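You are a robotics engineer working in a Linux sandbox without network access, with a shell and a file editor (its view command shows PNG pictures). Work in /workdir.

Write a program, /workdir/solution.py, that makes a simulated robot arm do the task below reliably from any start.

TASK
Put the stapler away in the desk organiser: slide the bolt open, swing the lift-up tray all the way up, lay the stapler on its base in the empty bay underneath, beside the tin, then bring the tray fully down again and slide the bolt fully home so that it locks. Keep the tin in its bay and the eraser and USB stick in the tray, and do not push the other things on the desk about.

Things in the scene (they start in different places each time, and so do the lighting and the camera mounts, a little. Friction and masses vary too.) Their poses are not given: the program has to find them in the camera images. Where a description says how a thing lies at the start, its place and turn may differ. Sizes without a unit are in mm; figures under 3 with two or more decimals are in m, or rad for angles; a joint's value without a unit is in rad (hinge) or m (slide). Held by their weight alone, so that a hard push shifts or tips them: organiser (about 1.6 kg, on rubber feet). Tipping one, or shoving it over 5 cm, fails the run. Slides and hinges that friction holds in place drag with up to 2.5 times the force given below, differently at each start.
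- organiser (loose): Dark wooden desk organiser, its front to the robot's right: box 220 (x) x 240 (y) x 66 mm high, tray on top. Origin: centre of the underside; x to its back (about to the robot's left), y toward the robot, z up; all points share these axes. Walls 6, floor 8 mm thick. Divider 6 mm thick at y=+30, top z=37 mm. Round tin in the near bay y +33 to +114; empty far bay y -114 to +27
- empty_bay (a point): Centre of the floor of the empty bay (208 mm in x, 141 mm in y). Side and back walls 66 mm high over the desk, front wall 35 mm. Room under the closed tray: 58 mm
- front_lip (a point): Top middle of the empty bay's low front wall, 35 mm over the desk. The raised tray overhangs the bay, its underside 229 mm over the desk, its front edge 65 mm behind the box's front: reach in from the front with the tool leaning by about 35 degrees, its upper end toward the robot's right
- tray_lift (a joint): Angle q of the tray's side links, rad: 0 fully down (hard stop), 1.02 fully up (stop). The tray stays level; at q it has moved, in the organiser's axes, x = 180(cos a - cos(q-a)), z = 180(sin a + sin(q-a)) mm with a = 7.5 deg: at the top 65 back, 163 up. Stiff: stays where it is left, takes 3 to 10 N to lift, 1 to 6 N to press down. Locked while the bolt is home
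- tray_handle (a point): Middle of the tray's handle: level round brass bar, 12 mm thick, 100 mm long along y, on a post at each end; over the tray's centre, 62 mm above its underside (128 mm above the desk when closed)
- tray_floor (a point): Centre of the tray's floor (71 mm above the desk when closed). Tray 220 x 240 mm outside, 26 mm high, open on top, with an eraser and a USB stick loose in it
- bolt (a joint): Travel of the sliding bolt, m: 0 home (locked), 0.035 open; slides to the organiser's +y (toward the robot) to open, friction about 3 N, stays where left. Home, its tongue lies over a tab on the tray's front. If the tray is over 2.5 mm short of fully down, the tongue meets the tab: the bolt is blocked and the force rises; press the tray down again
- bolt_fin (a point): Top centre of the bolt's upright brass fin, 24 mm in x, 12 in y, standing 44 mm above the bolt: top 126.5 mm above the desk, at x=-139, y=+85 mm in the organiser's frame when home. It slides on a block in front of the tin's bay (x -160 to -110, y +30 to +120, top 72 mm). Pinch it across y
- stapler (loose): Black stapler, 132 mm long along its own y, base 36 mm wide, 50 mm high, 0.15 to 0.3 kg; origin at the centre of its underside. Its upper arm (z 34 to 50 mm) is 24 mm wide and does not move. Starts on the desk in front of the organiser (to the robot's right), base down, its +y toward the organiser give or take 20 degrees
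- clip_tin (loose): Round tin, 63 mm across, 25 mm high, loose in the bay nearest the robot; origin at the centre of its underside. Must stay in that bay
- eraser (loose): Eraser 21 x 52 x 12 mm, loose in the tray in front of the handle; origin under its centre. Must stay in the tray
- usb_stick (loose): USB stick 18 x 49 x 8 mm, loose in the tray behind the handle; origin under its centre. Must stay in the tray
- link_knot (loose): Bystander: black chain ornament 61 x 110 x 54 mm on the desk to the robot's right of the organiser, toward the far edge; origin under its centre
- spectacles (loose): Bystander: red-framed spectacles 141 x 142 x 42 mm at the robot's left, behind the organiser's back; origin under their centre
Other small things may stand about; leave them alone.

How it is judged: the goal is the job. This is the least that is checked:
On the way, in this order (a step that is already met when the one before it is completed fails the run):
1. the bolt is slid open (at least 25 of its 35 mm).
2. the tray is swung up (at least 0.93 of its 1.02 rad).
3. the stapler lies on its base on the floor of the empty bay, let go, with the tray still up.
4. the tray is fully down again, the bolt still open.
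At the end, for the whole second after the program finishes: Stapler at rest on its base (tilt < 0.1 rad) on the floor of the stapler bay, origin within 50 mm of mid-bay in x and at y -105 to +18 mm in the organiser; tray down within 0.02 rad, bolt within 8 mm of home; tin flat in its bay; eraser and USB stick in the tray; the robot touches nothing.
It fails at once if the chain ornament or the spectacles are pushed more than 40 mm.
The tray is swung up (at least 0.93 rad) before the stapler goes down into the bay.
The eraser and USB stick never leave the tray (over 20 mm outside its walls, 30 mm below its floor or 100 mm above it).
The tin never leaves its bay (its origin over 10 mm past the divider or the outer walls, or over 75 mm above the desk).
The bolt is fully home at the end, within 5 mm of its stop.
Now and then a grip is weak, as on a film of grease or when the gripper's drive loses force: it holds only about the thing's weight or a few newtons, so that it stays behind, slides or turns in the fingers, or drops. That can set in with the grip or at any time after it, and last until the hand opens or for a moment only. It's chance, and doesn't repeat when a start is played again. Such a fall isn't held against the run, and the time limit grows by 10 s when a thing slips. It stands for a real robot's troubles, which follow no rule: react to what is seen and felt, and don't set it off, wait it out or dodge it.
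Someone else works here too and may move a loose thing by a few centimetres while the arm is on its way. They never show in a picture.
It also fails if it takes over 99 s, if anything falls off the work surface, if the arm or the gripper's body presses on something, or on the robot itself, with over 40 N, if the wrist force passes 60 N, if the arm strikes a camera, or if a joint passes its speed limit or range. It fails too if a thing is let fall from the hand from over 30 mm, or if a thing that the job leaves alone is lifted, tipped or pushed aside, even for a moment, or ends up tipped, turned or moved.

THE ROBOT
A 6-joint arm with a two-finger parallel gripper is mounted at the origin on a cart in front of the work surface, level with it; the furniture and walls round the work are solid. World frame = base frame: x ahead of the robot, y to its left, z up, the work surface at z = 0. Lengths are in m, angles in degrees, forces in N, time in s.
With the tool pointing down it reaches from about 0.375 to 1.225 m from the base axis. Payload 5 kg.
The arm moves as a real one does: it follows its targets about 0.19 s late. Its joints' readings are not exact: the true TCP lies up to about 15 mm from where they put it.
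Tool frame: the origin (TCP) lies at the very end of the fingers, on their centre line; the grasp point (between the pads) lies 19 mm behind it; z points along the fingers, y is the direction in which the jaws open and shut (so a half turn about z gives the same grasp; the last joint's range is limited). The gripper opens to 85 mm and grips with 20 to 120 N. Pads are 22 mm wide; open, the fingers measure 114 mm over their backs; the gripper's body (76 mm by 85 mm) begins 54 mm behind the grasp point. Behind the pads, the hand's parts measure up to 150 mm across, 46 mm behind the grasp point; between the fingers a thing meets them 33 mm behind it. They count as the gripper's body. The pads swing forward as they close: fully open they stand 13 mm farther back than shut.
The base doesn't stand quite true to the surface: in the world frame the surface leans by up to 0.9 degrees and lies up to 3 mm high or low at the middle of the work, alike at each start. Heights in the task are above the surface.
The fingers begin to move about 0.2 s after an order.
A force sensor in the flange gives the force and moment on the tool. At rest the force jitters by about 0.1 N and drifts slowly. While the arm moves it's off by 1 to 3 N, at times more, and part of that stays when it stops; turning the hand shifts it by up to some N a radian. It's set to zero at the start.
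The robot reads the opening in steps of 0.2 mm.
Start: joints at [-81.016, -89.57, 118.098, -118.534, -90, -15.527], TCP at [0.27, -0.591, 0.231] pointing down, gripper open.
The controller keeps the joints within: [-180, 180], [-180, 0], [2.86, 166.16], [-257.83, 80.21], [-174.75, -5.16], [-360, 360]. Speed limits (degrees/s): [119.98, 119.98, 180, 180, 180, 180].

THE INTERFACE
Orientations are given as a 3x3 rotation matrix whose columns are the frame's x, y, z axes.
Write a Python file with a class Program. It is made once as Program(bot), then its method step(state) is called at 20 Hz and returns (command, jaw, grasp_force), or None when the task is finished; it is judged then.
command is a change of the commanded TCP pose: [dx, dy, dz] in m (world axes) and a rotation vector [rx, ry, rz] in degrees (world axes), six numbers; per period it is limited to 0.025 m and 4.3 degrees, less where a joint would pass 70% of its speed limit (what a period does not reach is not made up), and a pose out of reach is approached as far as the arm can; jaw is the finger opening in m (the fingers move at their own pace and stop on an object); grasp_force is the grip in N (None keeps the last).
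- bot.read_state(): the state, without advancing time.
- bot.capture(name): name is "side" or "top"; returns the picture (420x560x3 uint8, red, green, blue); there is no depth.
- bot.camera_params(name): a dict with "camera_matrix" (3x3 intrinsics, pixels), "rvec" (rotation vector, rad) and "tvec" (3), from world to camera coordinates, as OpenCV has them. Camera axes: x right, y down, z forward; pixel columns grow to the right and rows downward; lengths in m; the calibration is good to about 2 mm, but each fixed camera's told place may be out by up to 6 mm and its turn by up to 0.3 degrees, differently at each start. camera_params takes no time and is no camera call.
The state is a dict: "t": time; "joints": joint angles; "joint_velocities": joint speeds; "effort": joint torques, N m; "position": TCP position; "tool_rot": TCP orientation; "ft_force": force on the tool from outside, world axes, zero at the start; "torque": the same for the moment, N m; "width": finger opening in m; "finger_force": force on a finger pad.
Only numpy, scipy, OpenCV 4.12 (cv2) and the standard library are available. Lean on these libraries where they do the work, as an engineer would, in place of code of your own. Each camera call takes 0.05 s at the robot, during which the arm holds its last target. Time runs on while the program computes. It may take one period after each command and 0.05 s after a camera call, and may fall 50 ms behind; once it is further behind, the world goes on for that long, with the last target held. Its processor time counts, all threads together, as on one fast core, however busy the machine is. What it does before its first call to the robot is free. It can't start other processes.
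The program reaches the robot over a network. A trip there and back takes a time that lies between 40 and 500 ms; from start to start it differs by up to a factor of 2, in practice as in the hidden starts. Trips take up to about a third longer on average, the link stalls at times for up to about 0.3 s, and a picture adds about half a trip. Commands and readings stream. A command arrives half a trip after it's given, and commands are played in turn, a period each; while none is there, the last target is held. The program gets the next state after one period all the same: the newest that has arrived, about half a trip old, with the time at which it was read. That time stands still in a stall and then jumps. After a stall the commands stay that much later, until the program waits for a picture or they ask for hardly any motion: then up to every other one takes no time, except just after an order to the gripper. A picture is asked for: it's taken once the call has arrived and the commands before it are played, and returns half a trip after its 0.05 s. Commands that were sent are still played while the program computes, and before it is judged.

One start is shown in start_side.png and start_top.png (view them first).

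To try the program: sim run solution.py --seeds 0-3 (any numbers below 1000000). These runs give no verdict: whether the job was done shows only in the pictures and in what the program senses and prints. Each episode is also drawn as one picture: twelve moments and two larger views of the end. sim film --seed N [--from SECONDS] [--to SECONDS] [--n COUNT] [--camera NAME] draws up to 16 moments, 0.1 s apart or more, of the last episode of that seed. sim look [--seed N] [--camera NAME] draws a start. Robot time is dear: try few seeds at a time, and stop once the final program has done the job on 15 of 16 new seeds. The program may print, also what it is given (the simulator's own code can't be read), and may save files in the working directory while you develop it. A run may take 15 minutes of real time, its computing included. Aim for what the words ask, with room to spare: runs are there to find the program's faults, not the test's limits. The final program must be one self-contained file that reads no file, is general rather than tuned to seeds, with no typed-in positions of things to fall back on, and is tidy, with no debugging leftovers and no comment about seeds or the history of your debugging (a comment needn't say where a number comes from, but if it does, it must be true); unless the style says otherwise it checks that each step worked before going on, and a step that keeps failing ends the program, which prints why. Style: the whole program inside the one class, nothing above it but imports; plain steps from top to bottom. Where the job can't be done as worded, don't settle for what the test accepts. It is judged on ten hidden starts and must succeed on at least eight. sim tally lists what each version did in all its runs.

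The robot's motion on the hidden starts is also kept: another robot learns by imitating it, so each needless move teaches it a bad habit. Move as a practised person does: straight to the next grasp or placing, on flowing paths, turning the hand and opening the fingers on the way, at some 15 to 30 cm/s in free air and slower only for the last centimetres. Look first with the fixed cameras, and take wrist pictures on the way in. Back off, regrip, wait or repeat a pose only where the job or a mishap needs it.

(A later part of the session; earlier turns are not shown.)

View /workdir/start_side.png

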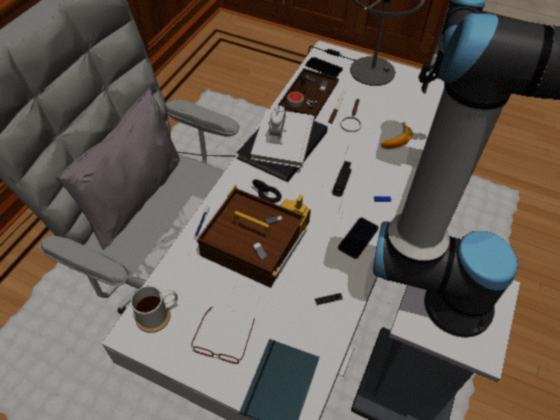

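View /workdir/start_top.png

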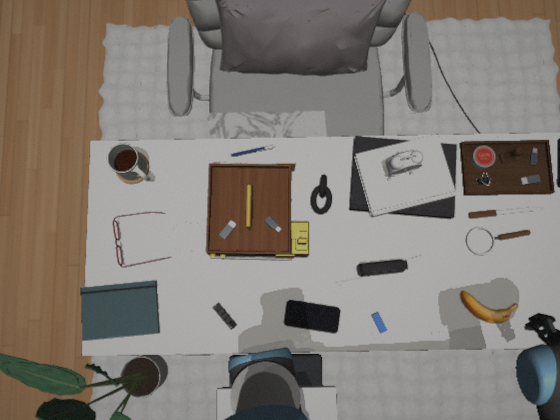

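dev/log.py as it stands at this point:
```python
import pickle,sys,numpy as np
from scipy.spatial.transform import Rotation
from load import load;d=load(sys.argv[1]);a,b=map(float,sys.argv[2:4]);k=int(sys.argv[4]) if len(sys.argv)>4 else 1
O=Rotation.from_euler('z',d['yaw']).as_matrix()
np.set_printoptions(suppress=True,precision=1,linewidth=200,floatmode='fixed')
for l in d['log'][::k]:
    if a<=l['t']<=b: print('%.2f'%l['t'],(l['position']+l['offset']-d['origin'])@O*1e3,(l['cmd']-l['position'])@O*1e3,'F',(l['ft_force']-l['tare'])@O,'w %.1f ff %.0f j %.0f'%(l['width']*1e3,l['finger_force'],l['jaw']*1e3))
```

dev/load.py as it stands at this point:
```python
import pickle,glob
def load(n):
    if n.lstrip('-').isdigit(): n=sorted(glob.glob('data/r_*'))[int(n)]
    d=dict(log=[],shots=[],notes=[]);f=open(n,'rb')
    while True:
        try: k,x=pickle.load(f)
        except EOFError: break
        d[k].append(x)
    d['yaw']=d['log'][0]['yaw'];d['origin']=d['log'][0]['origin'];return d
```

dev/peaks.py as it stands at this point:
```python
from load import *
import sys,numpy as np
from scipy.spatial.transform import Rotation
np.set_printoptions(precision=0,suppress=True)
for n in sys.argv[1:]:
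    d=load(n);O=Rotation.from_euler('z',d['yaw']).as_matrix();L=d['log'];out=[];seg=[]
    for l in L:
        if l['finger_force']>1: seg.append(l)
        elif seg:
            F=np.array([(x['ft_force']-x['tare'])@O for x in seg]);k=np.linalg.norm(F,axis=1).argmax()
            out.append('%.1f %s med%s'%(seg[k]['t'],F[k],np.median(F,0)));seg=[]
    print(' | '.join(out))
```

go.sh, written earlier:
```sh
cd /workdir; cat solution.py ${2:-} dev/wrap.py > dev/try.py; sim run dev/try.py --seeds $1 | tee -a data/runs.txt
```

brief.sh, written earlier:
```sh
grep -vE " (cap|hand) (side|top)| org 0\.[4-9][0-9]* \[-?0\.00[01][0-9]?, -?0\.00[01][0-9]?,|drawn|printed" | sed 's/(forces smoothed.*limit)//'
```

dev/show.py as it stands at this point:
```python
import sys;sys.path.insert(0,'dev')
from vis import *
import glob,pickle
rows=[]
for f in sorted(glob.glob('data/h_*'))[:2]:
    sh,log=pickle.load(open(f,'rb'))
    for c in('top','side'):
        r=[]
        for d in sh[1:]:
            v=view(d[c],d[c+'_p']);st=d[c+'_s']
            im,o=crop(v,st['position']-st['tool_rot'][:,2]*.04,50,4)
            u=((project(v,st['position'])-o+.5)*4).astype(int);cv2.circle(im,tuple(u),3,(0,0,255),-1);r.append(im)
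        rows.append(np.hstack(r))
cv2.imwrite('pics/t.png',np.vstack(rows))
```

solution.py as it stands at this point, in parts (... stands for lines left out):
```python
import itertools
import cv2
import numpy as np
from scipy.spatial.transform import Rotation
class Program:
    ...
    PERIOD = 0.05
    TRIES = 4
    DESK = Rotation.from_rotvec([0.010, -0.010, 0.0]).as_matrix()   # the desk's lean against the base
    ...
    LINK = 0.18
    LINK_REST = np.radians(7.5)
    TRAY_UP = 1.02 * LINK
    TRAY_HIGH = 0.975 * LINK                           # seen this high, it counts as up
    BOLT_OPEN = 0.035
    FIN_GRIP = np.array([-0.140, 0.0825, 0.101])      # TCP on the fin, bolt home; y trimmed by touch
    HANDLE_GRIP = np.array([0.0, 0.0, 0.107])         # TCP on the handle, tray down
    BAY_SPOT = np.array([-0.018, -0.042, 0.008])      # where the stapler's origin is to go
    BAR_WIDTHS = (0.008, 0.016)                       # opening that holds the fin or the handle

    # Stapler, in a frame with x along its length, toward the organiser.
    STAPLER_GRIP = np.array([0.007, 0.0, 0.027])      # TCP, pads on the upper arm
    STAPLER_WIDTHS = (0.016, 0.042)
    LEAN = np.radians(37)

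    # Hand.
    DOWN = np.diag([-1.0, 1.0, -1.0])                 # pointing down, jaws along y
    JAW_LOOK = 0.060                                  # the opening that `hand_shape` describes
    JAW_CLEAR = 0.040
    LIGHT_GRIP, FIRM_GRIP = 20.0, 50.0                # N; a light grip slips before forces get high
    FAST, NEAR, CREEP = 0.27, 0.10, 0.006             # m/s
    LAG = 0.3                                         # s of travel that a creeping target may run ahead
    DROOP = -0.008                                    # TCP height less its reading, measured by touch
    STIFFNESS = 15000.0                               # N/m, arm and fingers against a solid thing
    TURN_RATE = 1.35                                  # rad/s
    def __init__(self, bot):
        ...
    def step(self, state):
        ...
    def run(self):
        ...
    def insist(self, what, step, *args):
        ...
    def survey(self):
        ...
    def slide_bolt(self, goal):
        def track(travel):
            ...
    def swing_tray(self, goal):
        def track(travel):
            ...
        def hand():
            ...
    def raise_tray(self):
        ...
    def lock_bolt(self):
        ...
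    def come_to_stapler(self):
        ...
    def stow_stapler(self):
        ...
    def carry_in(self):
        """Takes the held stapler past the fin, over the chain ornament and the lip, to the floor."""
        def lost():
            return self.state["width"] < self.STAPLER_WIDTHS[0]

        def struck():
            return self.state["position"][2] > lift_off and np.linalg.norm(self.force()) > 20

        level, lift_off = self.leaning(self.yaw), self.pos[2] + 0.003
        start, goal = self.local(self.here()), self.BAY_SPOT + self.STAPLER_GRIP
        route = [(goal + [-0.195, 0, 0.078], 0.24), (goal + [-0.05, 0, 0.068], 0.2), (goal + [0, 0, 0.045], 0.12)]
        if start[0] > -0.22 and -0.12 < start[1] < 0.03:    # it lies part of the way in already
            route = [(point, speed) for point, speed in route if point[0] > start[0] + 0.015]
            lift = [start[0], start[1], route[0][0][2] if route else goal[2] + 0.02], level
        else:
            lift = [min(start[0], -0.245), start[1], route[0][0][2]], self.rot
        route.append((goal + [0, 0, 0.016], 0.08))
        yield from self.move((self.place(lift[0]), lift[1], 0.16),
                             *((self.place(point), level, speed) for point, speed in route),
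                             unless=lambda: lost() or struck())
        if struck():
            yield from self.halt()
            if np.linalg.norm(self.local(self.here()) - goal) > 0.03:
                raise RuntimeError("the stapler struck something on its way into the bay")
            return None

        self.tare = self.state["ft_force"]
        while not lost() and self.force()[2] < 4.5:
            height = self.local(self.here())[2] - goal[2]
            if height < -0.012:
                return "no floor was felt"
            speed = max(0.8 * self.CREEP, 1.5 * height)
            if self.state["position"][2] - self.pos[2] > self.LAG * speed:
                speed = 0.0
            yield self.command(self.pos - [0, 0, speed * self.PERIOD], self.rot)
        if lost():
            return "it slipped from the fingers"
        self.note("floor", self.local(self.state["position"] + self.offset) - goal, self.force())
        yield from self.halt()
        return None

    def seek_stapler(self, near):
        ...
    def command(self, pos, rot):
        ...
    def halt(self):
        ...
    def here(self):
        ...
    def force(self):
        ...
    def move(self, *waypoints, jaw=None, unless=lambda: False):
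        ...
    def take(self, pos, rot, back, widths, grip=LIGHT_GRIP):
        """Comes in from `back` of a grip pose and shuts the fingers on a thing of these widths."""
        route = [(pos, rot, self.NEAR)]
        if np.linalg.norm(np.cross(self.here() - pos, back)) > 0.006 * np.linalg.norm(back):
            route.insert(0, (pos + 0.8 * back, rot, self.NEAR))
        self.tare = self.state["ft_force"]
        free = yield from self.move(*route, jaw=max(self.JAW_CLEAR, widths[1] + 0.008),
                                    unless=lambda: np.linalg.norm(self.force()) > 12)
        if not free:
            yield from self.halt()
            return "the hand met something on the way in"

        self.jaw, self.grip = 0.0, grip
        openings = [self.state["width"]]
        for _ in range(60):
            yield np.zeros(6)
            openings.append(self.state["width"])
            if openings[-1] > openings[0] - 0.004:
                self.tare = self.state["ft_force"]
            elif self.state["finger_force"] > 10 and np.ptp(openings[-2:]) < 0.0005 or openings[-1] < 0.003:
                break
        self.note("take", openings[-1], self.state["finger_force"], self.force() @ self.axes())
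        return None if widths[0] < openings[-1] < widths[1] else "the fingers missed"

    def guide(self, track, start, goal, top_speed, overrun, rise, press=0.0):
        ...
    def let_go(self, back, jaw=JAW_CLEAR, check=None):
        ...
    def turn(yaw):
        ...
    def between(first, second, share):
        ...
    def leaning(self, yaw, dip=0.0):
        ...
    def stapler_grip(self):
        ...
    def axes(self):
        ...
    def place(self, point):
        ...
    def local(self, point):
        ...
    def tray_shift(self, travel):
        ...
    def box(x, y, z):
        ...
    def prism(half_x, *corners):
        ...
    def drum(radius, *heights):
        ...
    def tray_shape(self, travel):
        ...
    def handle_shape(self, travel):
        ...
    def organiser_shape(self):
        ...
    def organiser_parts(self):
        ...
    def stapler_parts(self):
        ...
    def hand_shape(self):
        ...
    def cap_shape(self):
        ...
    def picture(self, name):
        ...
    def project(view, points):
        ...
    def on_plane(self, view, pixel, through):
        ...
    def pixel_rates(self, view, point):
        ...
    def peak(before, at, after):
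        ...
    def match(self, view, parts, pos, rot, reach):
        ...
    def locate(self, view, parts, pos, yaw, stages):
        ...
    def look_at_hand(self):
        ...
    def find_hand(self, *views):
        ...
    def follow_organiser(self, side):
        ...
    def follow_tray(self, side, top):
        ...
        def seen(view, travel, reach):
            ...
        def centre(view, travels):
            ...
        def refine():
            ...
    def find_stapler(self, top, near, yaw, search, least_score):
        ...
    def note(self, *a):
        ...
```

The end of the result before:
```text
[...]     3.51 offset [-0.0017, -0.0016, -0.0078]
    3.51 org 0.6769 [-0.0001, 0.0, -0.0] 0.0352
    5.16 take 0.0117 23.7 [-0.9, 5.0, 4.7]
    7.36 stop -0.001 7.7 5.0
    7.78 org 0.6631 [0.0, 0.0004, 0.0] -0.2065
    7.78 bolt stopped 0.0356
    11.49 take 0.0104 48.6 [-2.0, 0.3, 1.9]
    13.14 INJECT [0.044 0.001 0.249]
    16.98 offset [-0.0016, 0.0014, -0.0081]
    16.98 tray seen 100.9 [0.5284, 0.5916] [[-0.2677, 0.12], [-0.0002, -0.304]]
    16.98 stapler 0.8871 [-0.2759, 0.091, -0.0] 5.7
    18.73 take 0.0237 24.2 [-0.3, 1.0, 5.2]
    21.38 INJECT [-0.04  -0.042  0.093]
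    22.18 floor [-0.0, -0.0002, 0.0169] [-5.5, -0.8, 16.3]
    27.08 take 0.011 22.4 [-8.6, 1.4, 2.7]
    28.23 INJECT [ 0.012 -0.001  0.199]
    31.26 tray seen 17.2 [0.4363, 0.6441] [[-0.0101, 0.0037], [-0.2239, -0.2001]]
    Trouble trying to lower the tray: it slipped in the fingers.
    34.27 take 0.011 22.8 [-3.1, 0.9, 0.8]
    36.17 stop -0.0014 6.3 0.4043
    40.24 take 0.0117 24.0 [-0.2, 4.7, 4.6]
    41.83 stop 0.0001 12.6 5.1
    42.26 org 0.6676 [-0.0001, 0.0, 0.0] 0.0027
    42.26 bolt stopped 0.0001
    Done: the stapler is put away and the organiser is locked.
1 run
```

```bash
cd /workdir; python3 dev/log.py data/r_223631810.pkl 30.2 32 2; echo; python3 dev/log.py data/r_223806342.pkl 22.7 24 1; echo; python3 dev/log.py data/r_223948243.pkl 21.3 22.7 1; sim film --seed 2 --from 25 --to 31.6 --n 4 --camera side; sim film --seed 4 --from 22.8 --to 23.6 --n 4 --camera top
```

```text
30.20 [-384.7  -42.6   29.3] [ 4.9  0.6 -6.3] F [ 0.4  0.5 -0.8] w 49.9 ff 0 j 0
30.30 [-381.8  -42.1   25.6] [ 2.0  0.2 -2.6] F [0.0 0.0 0.0] w 49.9 ff 1 j 0
30.40 [-381.2  -42.7   24.5] [ 1.5  0.7 -1.5] F [0.0 0.0 0.0] w 49.9 ff 6 j 0
30.50 [-381.2  -43.1   24.3] [ 1.4  1.2 -1.3] F [0.0 0.0 0.0] w 47.6 ff 4 j 0
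30.60 [-381.0  -43.7   24.7] [ 1.2  1.7 -1.7] F [-0.6 14.9  3.0] w 33.1 ff 0 j 0
30.70 [-380.2  -42.5   23.7] [ 0.4  0.5 -0.7] F [ 0.8 14.1 -6.9] w 23.7 ff 23 j 0
30.80 [-380.2  -42.5   23.7] [0.4 0.5 0.2] F [-0.2 13.9 -6.3] w 23.7 ff 24 j 0
30.90 [-380.2  -42.5   23.7] [0.4 0.6 5.1] F [-0.5 13.7 -6.5] w 23.7 ff 24 j 0
31.00 [-380.2  -42.4   23.8] [ 0.2  0.6 16.0] F [  0.7  10.1 -20.3] w 23.7 ff 22 j 0
31.10 [-379.8  -41.8   25.3] [-0.4  0.1 29.7] F [  1.4  11.5 -25.7] w 23.7 ff 22 j 0
31.20 [-379.8  -41.7   31.1] [ 0.0 -0.0 -3.5] F [  1.3  10.6 -26.1] w 23.7 ff 22 j 0

22.71 [-134.5  -40.8  106.6] [59.2  0.2 -3.9] F [ 0.1  0.5 -1.2] w 23.7 ff 24 j 0
22.76 [-124.5  -40.8  106.0] [57.5  0.2 -4.6] F [ 0.7  2.4 -0.7] w 23.7 ff 24 j 0
22.81 [-114.5  -40.9  105.5] [54.9  0.2 -5.7] F [ 1.1  2.1 -1.1] w 23.7 ff 24 j 0
22.86 [-104.7  -40.9  104.8] [51.6  0.2 -7.0] F [ 0.2  1.8 -1.8] w 23.7 ff 24 j 0
22.91 [-95.0 -40.9 104.1] [47.9  0.2 -8.6] F [ 0.9 -0.3 -1.9] w 23.7 ff 24 j 0
22.96 [-85.7 -40.9 103.2] [ 44.2   0.2 -10.1] F [ 1.3 -0.2 -2.1] w 23.7 ff 24 j 0
23.01 [-77.0 -40.9 102.2] [ 41.0   0.1 -11.4] F [ 2.2  0.8 -2.0] w 23.7 ff 24 j 0
23.06 [-69.0 -40.8 100.8] [ 38.3   0.1 -12.5] F [1.2 1.0 0.0] w 26.0 ff 0 j 0
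23.11 [-61.6 -40.9  99.2] [ 36.1   0.1 -13.5] F [ 1.4  1.3 -0.3] w 26.9 ff 0 j 0
23.16 [-54.9 -40.9  97.3] [ 33.9   0.1 -14.3] F [ 1.5  0.6 -0.2] w 26.9 ff 0 j 0
23.21 [-48.6 -40.9  95.2] [ 31.2   0.1 -15.2] F [2.2 0.8 0.3] w 26.9 ff 0 j 0
23.26 [-42.6 -40.9  93.0] [ 27.7   0.1 -16.3] F [1.3 0.9 0.3] w 26.9 ff 0 j 0
23.31 [-37.0 -40.9  90.6] [ 23.6   0.1 -17.5] F [ 1.5  0.8 -0.2] w 26.9 ff 0 j 0
23.36 [-31.7 -40.9  88.2] [ 19.1   0.1 -18.8] F [2.3 0.5 0.0] w 26.9 ff 0 j 0
23.41 [-26.9 -40.9  85.5] [ 14.5  -0.0 -20.1] F [ 1.6  0.4 -0.0] w 24.6 ff 0 j 0
23.46 [-22.7 -40.9  82.7] [ 10.5  -0.1 -21.0] F [ 1.5  0.9 -0.1] w 17.5 ff 0 j 0
23.51 [-19.4 -40.9  79.6] [  7.1  -0.1 -18.0] F [0.0 0.0 0.0] w 9.9 ff 0 j 60
23.56 [-16.9 -40.9  76.4] [  4.6  -0.1 -14.7] F [ 0.4  0.3 -0.0] w 2.5 ff 0 j 60
23.61 [-15.1 -40.9  72.9] [  2.9  -0.0 -11.2] F [-1.0  1.1  0.6] w 0.0 ff 1 j 60

21.32 [-45.1 -40.7  94.8] [ 34.5  -0.1 -23.5] F [-0.0 -1.0 -2.6] w 23.7 ff 23 j 0
21.38 [-39.2 -40.7  92.5] [ 29.0  -0.2 -25.1] F [ 0.2 -1.6 -2.0] w 23.7 ff 23 j 0
21.43 [-33.6 -40.8  90.2] [ 23.6  -0.1 -26.7] F [ 0.2 -0.4 -2.1] w 23.7 ff 23 j 0
21.48 [-28.4 -40.8  87.7] [ 18.4  -0.2 -27.8] F [ 0.5 -0.8 -2.1] w 23.7 ff 23 j 0
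21.52 [-23.7 -40.8  85.0] [ 13.7  -0.2 -28.3] F [ 0.8 -0.7 -1.4] w 23.7 ff 23 j 0
21.57 [-19.7 -40.8  82.1] [  9.8  -0.3 -27.8] F [-0.4 -1.0 -1.8] w 23.7 ff 23 j 0
21.62 [-16.5 -40.8  79.0] [  6.6  -0.3 -26.4] F [ 0.0 -0.7 -1.8] w 23.7 ff 23 j 0
21.68 [-14.1 -40.8  75.7] [  4.3  -0.3 -23.9] F [-0.0 -0.9 -1.9] w 23.7 ff 23 j 0
21.73 [-12.5 -40.8  72.1] [  2.7  -0.3 -20.8] F [ 0.4  0.2 -1.3] w 23.7 ff 23 j 0
21.77 [-11.5 -40.8  68.5] [  1.6  -0.2 -17.2] F [-0.2 -0.4 -0.9] w 24.2 ff 1 j 0
21.82 [-10.9 -40.9  64.9] [  1.0  -0.1 -13.6] F [ 0.7 -1.6 -0.2] w 26.9 ff 0 j 0
21.88 [-10.5 -41.0  61.6] [  0.6  -0.1 -10.3] F [0.0 0.0 0.0] w 26.9 ff 0 j 0
21.93 [-10.2 -41.0  58.7] [ 0.4 -0.1 -7.4] F [ 0.8  0.7 -0.9] w 26.9 ff 0 j 0
21.98 [-10.1 -41.0  56.3] [ 0.2 -0.1 -6.2] F [ 0.4  0.0 -1.4] w 26.9 ff 0 j 0
22.02 [-10.0 -41.0  54.5] [ 0.1 -0.1 -5.5] F [-0.2  0.2 -0.6] w 26.9 ff 0 j 0
22.07 [ -9.9 -41.0  53.3] [ 0.1 -0.0 -5.3] F [ 0.1  0.6 -0.8] w 26.9 ff 0 j 0
22.12 [ -9.9 -41.0  52.6] [ 0.0 -0.0 -5.6] F [-0.1  0.6 -0.7] w 26.9 ff 0 j 0
22.18 [ -9.9 -41.2  52.2] [0.0 0.0 0.0] F [-1.0  5.5 16.3] w 23.2 ff 22 j 0
22.23 [ -9.9 -41.4  52.1] [-0.0  0.2  0.0] F [-1.1  7.0 20.0] w 23.2 ff 22 j 46
22.27 [ -9.9 -41.6  52.0] [-0.0  0.4  0.2] F [-1.2 10.2 29.6] w 23.2 ff 23 j 46
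22.32 [ -9.9 -41.9  51.8] [0.0 0.6 0.4] F [-0.5 14.6 43.0] w 23.2 ff 24 j 46
22.38 [-10.0 -42.2  51.3] [0.1 0.9 0.8] F [-4.3 15.3 46.8] w 23.2 ff 25 j 46
22.43 [-10.2 -42.4  50.7] [0.2 1.2 1.5] F [-6.2 13.9 51.0] w 23.2 ff 27 j 46
22.48 [-10.2 -42.4  50.7] [0.2 1.2 1.4] F [-3.7 12.4 40.3] w 23.2 ff 26 j 46
22.52 [-10.2 -42.2  51.1] [0.3 1.0 1.0] F [ 0.4 -0.9  9.3] w 23.2 ff 23 j 46
22.57 [-10.1 -41.8  51.4] [0.2 0.6 0.8] F [-0.2  0.1 -1.6] w 23.2 ff 22 j 46
22.62 [-10.0 -41.4  51.5] [0.1 0.1 0.7] F [-0.0  0.7 -3.2] w 23.7 ff 9 j 46
22.68 [-12.9 -41.2  52.0] [-0.1  0.0  0.6] F [ 0.4  0.3 -1.6] w 30.4 ff 0 j 46
picture: /workdir/pics/part_4_2.png
picture: /workdir/pics/part_5_4.png
```

View /workdir/pics/part_4_2.png

View /workdir/pics/part_5_4.png

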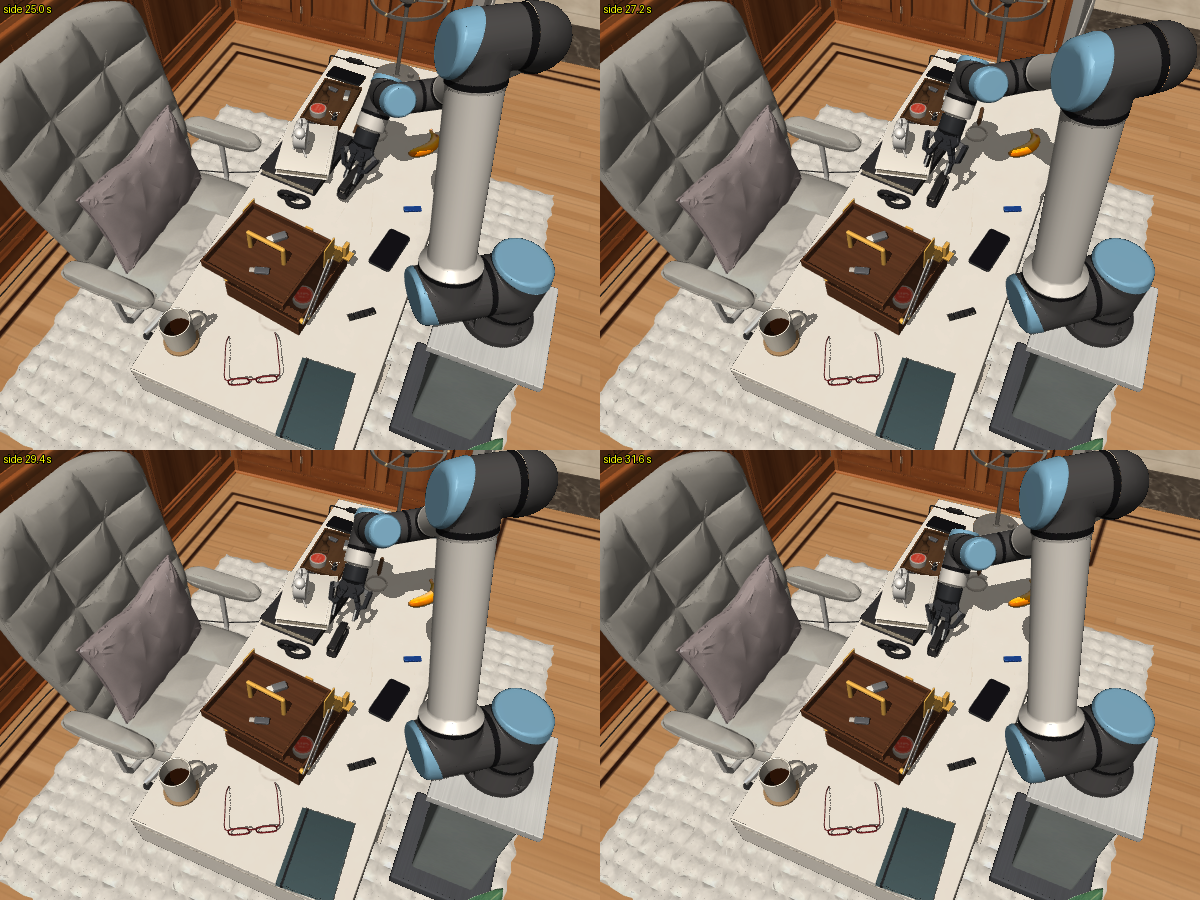

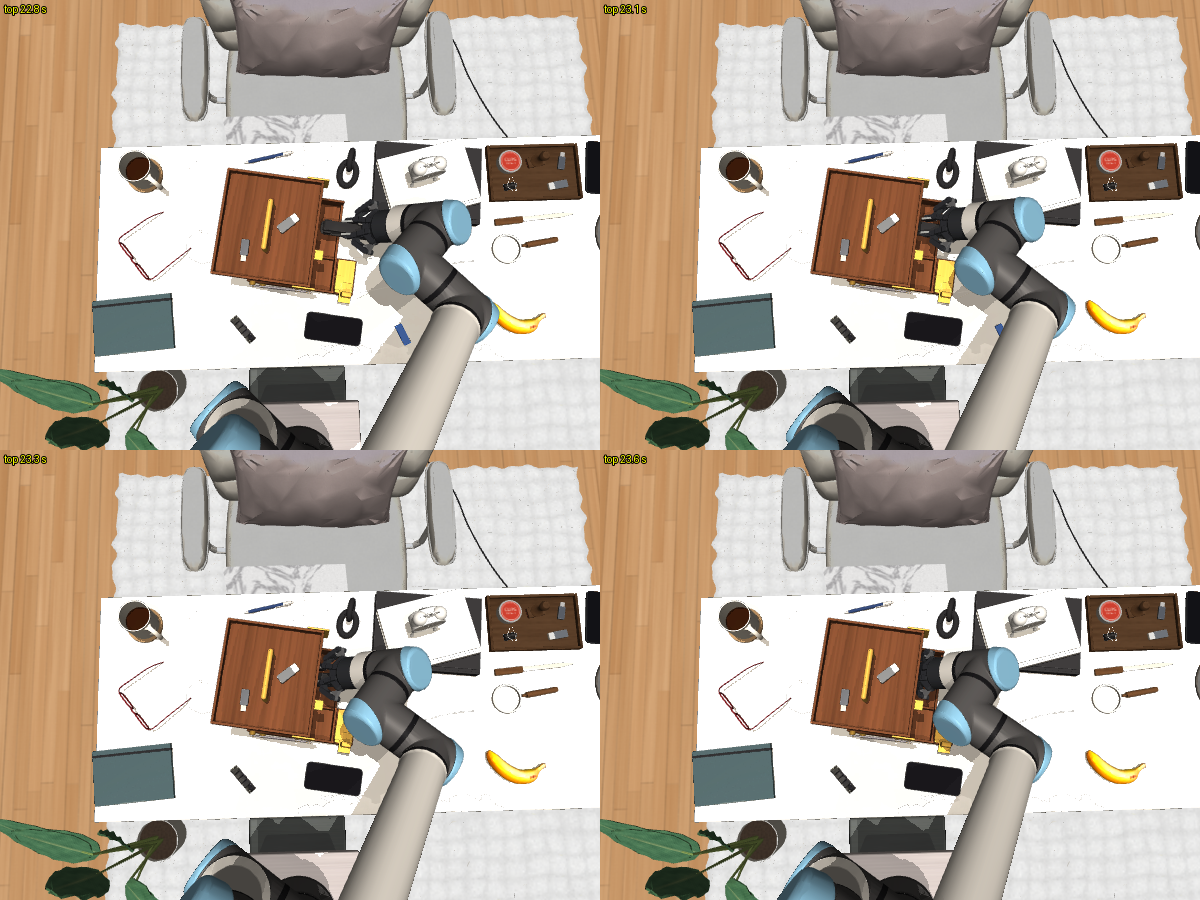

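```bash
cd /workdir; cat > dev/ff.py <<'E'
from load import *
import sys,numpy as np,glob
for f in sorted(glob.glob('data/r_*'))[-int(sys.argv[1]):]:
    d=load(f);T=[t for t,a in d['notes'] if a[0]=='take' and a[1]>.016]
    for t0 in T:
        L=[l for l in d['log'] if t0<l['t']<t0+4.2 and l['jaw']==0]
        ff=np.array([l['finger_force'] for l in L]);w=np.array([l['width'] for l in L])*1e3
        if len(ff)>8: print(f,'n',len(ff),'ff first %.1f  after .4s %.1f min %.1f max %.1f'%(ff[0],ff[8],ff.min(),ff.max()),'w',np.unique(w.round(1))[-4:])
E
python3 dev/ff.py 26
```

```text
data/r_221765685.pkl n 73 ff first 23.6  after .4s 23.0 min 23.0 max 23.6 w [23.7]
data/r_221961684.pkl n 83 ff first 23.9  after .4s 23.3 min 23.3 max 23.9 w [23.7]
data/r_221961875.pkl n 78 ff first 24.0  after .4s 23.2 min 22.8 max 24.0 w [23.7]
data/r_221961958.pkl n 83 ff first 23.9  after .4s 23.5 min 23.5 max 23.9 w [23.7]
data/r_221962052.pkl n 81 ff first 23.8  after .4s 23.1 min 23.1 max 23.8 w [23.7]
data/r_222115321.pkl n 83 ff first 23.7  after .4s 23.3 min 23.3 max 23.7 w [23.7]
data/r_222115424.pkl n 83 ff first 25.1  after .4s 24.5 min 24.5 max 25.1 w [23.7]
data/r_222509375.pkl n 67 ff first 25.0  after .4s 24.4 min 24.4 max 29.6 w [23.7]
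data/r_222594805.pkl n 14 ff first 24.8  after .4s 6.2 min 0.0 max 24.8 w [17.7 23.2 23.7 23.9]
data/r_222594805.pkl n 83 ff first 24.9  after .4s 24.5 min 24.5 max 24.9 w [23.7]
data/r_222594825.pkl n 23 ff first 21.2  after .4s 20.6 min 2.5 max 21.2 w [29.4 34.3 34.7 35. ]
data/r_222594825.pkl n 83 ff first 19.5  after .4s 20.1 min 19.5 max 20.1 w [34.5 34.7]
data/r_223196556.pkl n 83 ff first 23.5  after .4s 22.8 min 22.8 max 23.5 w [23.7]
data/r_223323592.pkl n 83 ff first 24.0  after .4s 23.5 min 23.5 max 24.0 w [23.7]
data/r_223323700.pkl n 83 ff first 24.5  after .4s 24.1 min 24.1 max 24.5 w [23.7]
data/r_223323955.pkl n 12 ff first 23.5  after .4s 19.7 min 13.8 max 23.5 w [20.9 23.  23.5 23.7]
data/r_223323955.pkl n 83 ff first 23.8  after .4s 23.0 min 23.0 max 23.8 w [23.7]
data/r_223631810.pkl n 28 ff first 24.1  after .4s 23.6 min 0.0 max 24.1 w [23.7 24.2 26.4 26.9]
data/r_223631810.pkl n 9 ff first 23.6  after .4s 21.6 min 21.6 max 23.6 w [23.7]
data/r_223806342.pkl n 51 ff first 24.1  after .4s 23.6 min 0.0 max 24.1 w [23.7 24.6 26.  26.9]
data/r_223948243.pkl n 69 ff first 24.2  after .4s 23.5 min 0.0 max 24.2 w [23.2 23.7 24.2 26.9]
```

```bash
cd /workdir; python3 - <<'E'
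s=open('solution.py').read()
def sub(a,b,new):
    global s
    i=s.index(a);j=s.index(b,i);s=s[:i]+new+s[j:]
def rep(a,b):
    global s
    assert a in s,a
    s=s.replace(a,b)
rep('''        self.tare = self.state["ft_force"]
        free = yield from self.move(*route, jaw=max(self.JAW_CLEAR, widths[1] + 0.008),
                                    unless=lambda: np.linalg.norm(self.force()) > 12)
''','''        self.jaw, self.tare = self.JAW_CLEAR, self.state["ft_force"]
        free = yield from self.move(*route, unless=lambda: np.linalg.norm(self.force()) > 12)
''')
sub("        openings = [self","        self.note(\"take\"",'''        for _ in range(60):
            before = self.state["width"]
            yield np.zeros(6)
            width = self.state["width"]
            pinching = self.state["finger_force"] > 10 and abs(width - before) < 0.0005
            if pinching and width < self.JAW_CLEAR - 0.002 or width < 0.003:
                break
''')
rep('self.note("take", openings[-1]','self.note("take", width')
rep("widths[0] < openings[-1] < widths[1]","widths[0] < width < widths[1]")
rep("(0.016, 0.042)","(0.016, 0.038)")
rep('''        def lost():
            return''','''        def lost():
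            pinches.append(self.state["finger_force"])
            return''')
rep("        level, lift_off =","        pinches = []\n        level, lift_off =")
rep("goal + [0, 0, 0.016], 0.08","goal + [0, 0, 0.02], 0.08")
rep('''            speed = max(0.8 * self.CREEP, 1.5 * height)
''','''            # After a dip in the finger force it may hang lower in the fingers than it was taken.
            slid = pinches[0] - min(pinches) > 2.0
            speed = max(0.8 * self.CREEP, 0.0 if slid else 1.5 * height)
''')
open('solution.py','w').write(s)
E
mk(){ sed "s|FAULTS=\[\]|FAULTS=[$2]|" dev/inj.py > dev/i$1.py; cat solution.py dev/i$1.py dev/wrap.py | sed "s/STOP=999/STOP=$3/" > dev/t$1.py; }
mk a "(lambda s,p,w:w>.02 and p[0]>-.27,.026,3)," 38
mk b "(lambda s,p,w:w>.02 and p[0]>-.15,.026,3)," 38
mk c "(lambda s,p,w:w>.02 and p[0]>-.09,.026,3)," 38
sim run dev/ta.py --seeds 2 > data/a.txt & sim run dev/tb.py --seeds 4 > data/b.txt & sim run dev/tc.py --seeds 6 > data/c.txt; wait; cat data/[abc].txt | tee -a data/runs.txt | bash dev/brief.sh
```

```text
seed 2: ran (39.43 s, 0.07 s of it while the program computed)
  peaks : {'wrist_N': 17.08, 'joint_speed': 0.35}; upsets: ['stapler was moved 19 mm at 15.8 s']
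    data/r_224247332.pkl
    0.28 survey 0.6474 0.6832 [0.5815, 0.135, 0.0014] 81.1
    0.28 stapler 0.8846 [-0.4047, 0.0042, 0.0] -0.4363
    3.61 offset [0.0036, 0.0004, -0.0078]
    3.61 org 0.7037 [-0.0, -0.0005, -0.0] -0.0328
    5.21 take 0.0117 23.6 [0.1, 1.8, 2.5]
    7.06 stop 0.0002 6.6 2.9
    7.42 bolt stopped 0.0345
    9.49 org 0.5324 [-0.0006, 0.0, -0.0] -0.1218
    11.04 take 0.0104 48.6 [-1.9, 0.4, 1.9]
    16.97 offset [0.0038, 0.004, -0.0076]
    16.97 tray seen 102.0 [0.526, 0.5462] [[-0.0402, 0.3398], [0.0018, 0.1521]]
    16.97 stapler 0.8613 [-0.4122, -0.0125, -0.0] -0.5505
    18.64 take 0.0237 23.9 [0.9, 1.7, 4.9]
    20.24 INJECT [-0.261 -0.034  0.113]
    22.55 stapler 0.697 [-0.1811, -0.0568, -0.0] 11.0
    22.55 sought [-0.1811, -0.0568, 0.0] 0.0
    Trouble trying to lay the stapler in the bay: it slipped from the fingers.
    25.00 take 0.0237 23.7 [-0.9, 1.5, 4.5]
    29.65 floor [-0.0002, 0.0001, -0.0004] [-1.2, -1.3, 6.4]
    34.38 take 0.011 22.6 [-8.6, 0.8, 3.7]
    37.38 stop 0.0002 7.1 1.1
1 run
seed 4: ran (39.43 s, 0.06 s of it while the program computed)
  peaks : {'wrist_N': 10.91, 'joint_speed': 0.34}
    data/r_224245856.pkl
    0.28 survey 0.7725 0.7388 [0.5567, -0.0059, -0.0004] 80.6
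    0.28 stapler 0.8619 [-0.3151, -0.0143, 0.0] 16.3
    3.10 offset [-0.0056, 0.0036, -0.008]
    4.85 take 0.0117 24.1 [0.9, -0.6, 1.3]
    6.15 stop 0.0029 8.5 4.5
    6.52 bolt stopped 0.0317
    8.58 org 0.5818 [-0.0002, -0.0, 0.0] 0.1342
    10.13 take 0.0104 48.6 [3.3, 0.2, 2.5]
    15.80 offset [-0.0081, 0.0077, -0.0082]
    15.80 tray seen 100.9 [0.4455, 0.5677] [[-0.0068, 0.0326], [0.3141, -0.5718]]
    15.80 stapler 0.8382 [-0.3154, -0.0135, -0.0] 16.4
    17.41 take 0.0237 24.2 [-0.6, 0.9, 3.3]
    19.16 INJECT [-0.144 -0.042  0.109]
    21.67 stapler 0.4331 [-0.0558, -0.0472, 0.0] 4.1
    21.67 stapler 0.4262 [-0.0553, -0.0459, 0.008] 4.2
    21.67 sought [-0.0549, -0.0438, 0.0231] 0.2255
    Trouble trying to lay the stapler in the bay: it slipped from the fingers.
    24.42 take 0.0237 26.1 [0.4, 0.8, 3.4]
    27.97 floor [-0.0002, 0.0002, -0.0005] [-1.1, -0.8, 5.4]
    32.63 take 0.011 22.6 [4.9, -0.9, -3.4]
    35.83 stop -0.0007 8.1 1.9
1 run
seed 6: ran (39.41 s, 0.05 s of it while the program computed)
  peaks : {'wrist_N': 22.87, 'joint_speed': 0.33}
    data/r_224246713.pkl
    0.38 survey 0.7753 0.6734 [0.5439, 0.0624, 0.0005] 87.4
    0.38 stapler 0.8933 [-0.2738, 0.0915, -0.0] 5.7
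    3.51 offset [-0.0017, -0.0016, -0.0078]
    3.51 org 0.6769 [-0.0001, 0.0, -0.0] 0.0352
    5.16 take 0.0117 23.7 [-0.2, 5.6, 4.5]
    7.36 stop -0.001 7.1 4.4
    7.78 bolt stopped 0.0356
    11.49 take 0.0104 48.6 [-2.8, -0.1, 2.4]
    17.27 offset [-0.0015, 0.0014, -0.0081]
    17.27 tray seen 101.4 [0.5276, 0.5946] [[-0.1683, 0.0187], [0.0594, -0.2217]]
    17.27 stapler 0.8878 [-0.2762, 0.0911, -0.0] 5.6
    18.92 take 0.0237 24.0 [-0.1, 1.9, 6.0]
    21.17 INJECT [-0.085 -0.042  0.104]
    23.83 stapler 0.3804 [-0.0373, -0.0405, -0.0] 0.279
    23.83 stapler 0.3758 [-0.0371, -0.0392, 0.008] 0.4669
    23.83 sought [-0.0371, -0.0392, 0.008] 0.0
    Trouble trying to lay the stapler in the bay: it slipped from the fingers.
    26.68 take 0.0237 24.1 [-2.1, 2.0, 5.8]
    30.28 floor [-0.0002, 0.0003, 0.0001] [-1.7, 0.1, 8.4]
    33.45 org 0.6083 [-0.0003, -0.0, 0.0] -0.2812
    35.05 take 0.011 22.4 [-8.1, 1.9, 2.4]
1 run
```

```bash
cd /workdir; bash dev/go.sh 10-17 | bash dev/brief.sh | grep -vE " (survey|offset) | org 0\.[4-9]"; python3 dev/peaks.py -8 -7 -6 -5 -4 -3 -2 -1; cat > dev/speed.py <<'E'
from load import *
import numpy as np,cv2,sys
d=load(sys.argv[1]);L=d['log'];t=np.array([l['t'] for l in L]);p=np.array([l['position'] for l in L]);k=np.r_[True,np.diff(t)>0];t,p=t[k],p[k]
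v=np.linalg.norm(np.diff(p,axis=0),axis=1)/np.diff(t);w=np.array([l['width'] for l in L])[k]
im=np.full((400,1700,3),255,np.uint8)
for s in range(42): cv2.line(im,(s*40,0),(s*40,400),(225,)*3);cv2.putText(im,str(s),(s*40,395),0,.4,(0,0,0))
for y in(.1,.2,.3): cv2.line(im,(0,int(380-y*1100)),(1700,int(380-y*1100)),(225,)*3)
cv2.polylines(im,[np.c_[t[1:]*40,380-v*1100].astype(np.int32)],False,(200,0,0),2);cv2.polylines(im,[np.c_[t*40,380-w*2000].astype(np.int32)],False,(0,0,220))
cv2.imwrite('pics/t.png',im)
E
python3 dev/speed.py -1
```

View /workdir/pics/t.png

```text
seed 10: ran (42.19 s, 0.07 s of it while the program computed)
  peaks : {'wrist_N': 18.98, 'joint_speed': 0.34}
    data/r_224458033.pkl
    0.30 stapler 0.7944 [-0.4542, 0.1276, -0.0] -1.1
    5.03 take 0.0115 23.8 [0.5, 1.3, 0.7]
    8.10 bolt arrived 0.0362
    11.73 take 0.0104 48.6 [-0.1, 0.0, 1.4]
    17.87 tray seen 100.3 [0.4703, 0.5684] [[-0.4473, 0.0589], [0.0936, -0.2637]]
    17.87 stapler 0.5946 [-0.4569, 0.1255, 0.0] -1.2
    19.49 take 0.0237 24.0 [0.0, 1.1, 5.1]
    25.89 floor [-0.0002, 0.0002, -0.0022] [-1.2, -0.4, 5.0]
    30.51 take 0.011 22.5 [-8.3, 1.6, 4.9]
    34.06 stop -0.0015 8.0 2.0
    38.09 take 0.0115 24.5 [0.2, 1.0, 2.9]
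    39.74 stop -0.0004 13.8 5.3
    40.12 bolt stopped -0.0007
    Done: the stapler is put away and the organiser is locked.
seed 11: ran (40.96 s)
  peaks : {'wrist_N': 21.53, 'joint_speed': 0.35}
    data/r_224457240.pkl
    0.31 stapler 0.8111 [-0.3449, 0.1138, -0.0] -2.0
    5.12 take 0.0117 23.6 [-0.0, 4.3, 5.3]
    8.30 bolt arrived 0.0328
    11.93 take 0.0104 48.6 [-2.8, 0.2, 1.8]
    17.73 tray seen 102.0 [0.4672, 0.5259] [[-0.434, 0.2297], [0.6276, -0.7294]]
    17.73 stapler 0.8077 [-0.3459, 0.1068, -0.0] -1.5
    19.27 take 0.0237 24.1 [0.1, 2.4, 6.5]
    25.02 floor [-0.0002, 0.0, -0.0005] [-1.8, -0.5, 6.4]
    29.71 take 0.011 22.5 [-8.8, 1.8, 3.7]
    32.71 stop 0.0004 7.2 1.3
    36.74 take 0.0117 23.8 [0.2, -0.8, 2.3]
    38.49 stop -0.0008 16.0 6.4
    38.88 bolt stopped -0.0026
    Done: the stapler is put away and the organiser is locked.
seed 12: ran (40.85 s, 0.06 s of it while the program computed)
  peaks : {'wrist_N': 25.4, 'joint_speed': 0.35}
    data/r_224457944.pkl
    0.30 stapler 0.9241 [-0.4425, 0.0981, -0.0] -5.3
    5.08 take 0.0115 24.1 [0.8, -1.4, 0.5]
    6.68 stop 0.0017 9.0 6.4
    7.06 bolt stopped 0.0326
    10.68 take 0.0104 48.6 [-1.3, 0.5, 1.6]
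    16.77 tray seen 100.9 [0.4787, 0.6117] [[0.0687, 0.2251], [-0.0399, -0.0811]]
    16.77 stapler 0.8737 [-0.4459, 0.0985, -0.0] -5.4
    18.38 take 0.0237 23.7 [-0.5, 1.5, 4.2]
    24.73 floor [-0.0003, 0.0001, -0.0023] [-0.7, -2.2, 5.8]
    29.39 take 0.011 22.4 [-8.7, 1.9, 4.0]
    32.69 stop -0.001 8.4 1.9
    36.70 take 0.0115 24.3 [2.0, -0.8, 2.6]
    38.40 stop -0.0007 12.0 5.7
    38.77 bolt stopped -0.0018
    Done: the stapler is put away and the organiser is locked.
seed 13: ran (41.83 s, 0.06 s of it while the program computed)
  peaks : {'wrist_N': 21.34, 'joint_speed': 0.35}; upsets: ['stapler was moved 32 mm at 1.6 s']
    data/r_224458541.pkl
    0.33 stapler 0.8877 [-0.4333, 0.0508, -0.0] -14.4
    5.36 take 0.0117 23.4 [0.3, 3.7, 4.2]
    7.01 stop 0.0014 7.0 3.7
    7.40 bolt stopped 0.0331
    11.04 take 0.0104 48.6 [-1.4, -0.3, 1.4]
    17.12 tray seen 102.0 [0.5082, 0.6151] [[0.2087, -0.1225], [0.0494, -0.1685]]
    17.12 stapler 0.5314 [-0.465, 0.0653, 0.0] -13.0
    18.88 take 0.0237 23.8 [0.2, 1.7, 5.2]
    25.83 floor [-0.0002, 0.0002, -0.0025] [-0.6, -1.2, 4.6]
    30.54 take 0.011 22.6 [-9.0, 2.4, 5.4]
    33.49 stop 0.0004 7.1 1.7
    37.53 take 0.0115 24.2 [0.8, 0.3, 3.7]
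    39.18 stop -0.0004 12.5 3.9
    39.74 bolt stopped -0.0012
    Done: the stapler is put away and the organiser is locked.
seed 14: ran (39.72 s, 0.05 s of it while the program computed)
  peaks : {'wrist_N': 22.41, 'joint_speed': 0.34}
    data/r_224627983.pkl
    0.30 stapler 0.8764 [-0.1877, 0.218, 0.0] -27.7
    4.89 take 0.0117 24.2 [0.0, 3.3, 3.6]
    6.84 stop -0.0006 8.2 4.5
    7.21 bolt stopped 0.035
    10.83 take 0.0104 48.6 [-1.7, 0.5, 1.0]
    16.52 tray seen 102.0 [0.3901, 0.5552] [[0.2176, 0.0716], [0.1221, -0.7049]]
    16.52 stapler 0.6613 [-0.189, 0.2184, -0.0] -27.8
    18.12 take 0.0237 23.3 [1.1, 2.3, 7.2]
    24.02 floor [-0.0002, 0.0002, 0.0003] [-4.3, -1.1, 11.0]
    28.74 take 0.011 22.7 [-3.3, 1.0, 0.8]
    31.59 stop 0.0003 7.4 1.2
    35.57 take 0.0115 24.2 [0.2, 2.5, 2.2]
    37.27 stop -0.0005 12.0 4.8
    37.63 bolt stopped -0.0003
    Done: the stapler is put away and the organiser is locked.
seed 15: ran (40.33 s, 0.06 s of it while the program computed)
  peaks : {'wrist_N': 18.11, 'joint_speed': 0.33}
    data/r_224630616.pkl
    0.26 stapler 0.9141 [-0.3276, 0.0616, -0.0] 6.2
    4.54 take 0.0117 24.0 [0.9903, 0.5566, 0.9658]
    7.33 bolt arrived 0.036
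    10.93 take 0.0104 48.8 [-0.6, -0.4, 1.9]
    16.52 tray seen 100.9 [0.4328, 0.4718] [[-0.0884, 0.1357], [-0.026, -0.7913]]
    16.52 stapler 0.8633 [-0.3285, 0.0595, -0.0] 6.2
    18.12 take 0.0237 23.9 [0.0, 0.4, 4.9]
    24.57 floor [-0.0002, 0.0001, 0.0058] [-1.9, -0.1, 5.9]
    29.12 take 0.011 22.5 [-4.6, 0.2, 1.5]
    32.23 stop -0.0009 8.2 1.5
    36.17 take 0.0117 23.7 [2.2, -2.2, -0.4]
    37.87 stop -0.0009 13.1 5.5
    38.27 bolt stopped -0.0009
    Done: the stapler is put away and the organiser is locked.
seed 16: stopped at 18.20 s: the force at the wrist passed 60 N (18.2 s, 0.05 s of it while the program computed)
  peaks : {'wrist_N': 65.41, 'joint_speed': 0.35}; upsets: ['stapler was moved 20 mm at 1.8 s']
    data/r_224634921.pkl
    0.26 stapler 0.8752 [-0.3973, -0.0031, -0.0] 6.0
    5.05 take 0.0117 23.6 [-1.4, 5.4, 5.9]
    7.89 bolt arrived 0.036
    11.48 take 0.0104 48.6 [0.2847, 0.389, 0.4217]
    17.26 tray seen 102.0 [0.5088, 0.5615] [[-0.0057, -0.0197], [0.1388, -0.9651]]
    17.26 stapler 0.7991 [-0.4019, -0.0259, -0.0] 6.0
seed 17: ran (41.88 s)
  peaks : {'wrist_N': 19.83, 'joint_speed': 0.35}
    data/r_224643900.pkl
    0.38 stapler 0.7437 [-0.3879, 0.0916, -0.0] -7.1
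    5.28 take 0.0117 24.1 [0.933, -0.3838, 0.317]
    7.53 stop -0.0004 8.1 5.5
    7.94 bolt stopped 0.0329
    11.66 take 0.0104 48.6 [-2.5, 0.6, 1.3]
    17.87 tray seen 101.4 [0.4874, 0.58] [[-0.3004, 0.0773], [0.048, -0.9472]]
    17.87 stapler 0.7085 [-0.3883, 0.09, -0.0] -6.9
    19.47 take 0.0237 23.6 [-0.4, 0.6, 4.1]
    25.62 floor [-0.0002, 0.0002, -0.0021] [-0.6, -0.8, 4.7]
    30.38 take 0.011 22.6 [0.4, 0.6, 2.3]
    33.53 stop -0.0002 7.8 2.2
    37.65 take 0.0117 24.5 [1.3, 0.0, 2.2]
    39.35 stop -0.0005 12.6 5.5
    39.77 bolt stopped -0.0013
    Done: the stapler is put away and the organiser is locked.
8 run
6.4 [ 3. -8.  3.] med[ 2. -8.  1.] | 12.7 [-5.  0. -7.] med[-3.  3. -6.] | 25.2 [-2.  5. 20.] med[ 0.  1. -0.] | 30.7 [-13.   5.  10.] med[-5. -5.  4.] | 38.5 [-7. 16. 16.] med[-3.  7. 14.]
6.8 [ 3. -9.  2.] med[ 2. -6.  4.] | 10.6 [-11.   0.   0.] med[-2.  4. -6.] | 24.9 [-2.  5. 18.] med[-1. -0. -1.] | 30.1 [-12.   7.  13.] med[-7. -6.  4.] | 38.5 [-5. 20. 18.] med[ 0.  6. 13.]
5.9 [ 3. -5.  6.] med[ 2. -6.  2.] | 11.6 [-11.   0.   1.] med[-1.  2. -6.] | 19.4 [ 1.  4. 15.] med[ 0.  0. -1.] | 31.2 [-12.   8.  13.] med[-5. -5.  3.] | 39.7 [-6. 14. 14.] med[-2.  6. 13.]
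6.2 [ 3. -4.  7.] med[ 2. -4.  5.] | 10.9 [-12.  -0.   0.] med[-2.  2. -6.] | 26.0 [-1.  3. 16.] med[-1. -0. -1.] | 31.0 [-11.   6.  15.] med[-3. -4.  5.] | 39.2 [-6. 16. 18.] med[-1.  4. 12.]
5.9 [ 4. -4.  8.] med[ 3. -5.  5.] | 11.3 [-4. -4. -8.] med[-3.  2. -7.] | 24.2 [ 1.  9. 24.] med[ 0.  1. -1.] | 31.7 [-2. -0.  9.] med[-3.  0.  2.] | 37.4 [-2. 19. 13.] med[ 2.  5. 11.]
5.2 [ 5. -7.  6.] med[ 3. -7.  2.] | 12.8 [ 0.  1. -9.] med[-1.  1. -6.] | 24.7 [-1.  2.  7.] med[0. 0. 1.] | 30.1 [-12.   5.   8.] med[-6. -3.  3.] | 37.9 [-3. 13. 13.] med[ 1.  6. 12.]
6.1 [ 3. -6.  6.] med[ 2. -6.  3.] | 11.4 [-15.   1.  -1.] med[-1.  2. -7.]
6.0 [ 3. -6.  6.] med[ 2. -6.  1.] | 13.9 [-0.  2. -8.] med[-2.  2. -6.] | 25.8 [-1.  4. 17.] med[-0. -0. -0.] | 33.7 [-2. -4.  9.] med[-1. -3.  3.] | 39.4 [-3. 15. 15.] med[ 1.  6. 13.]
```

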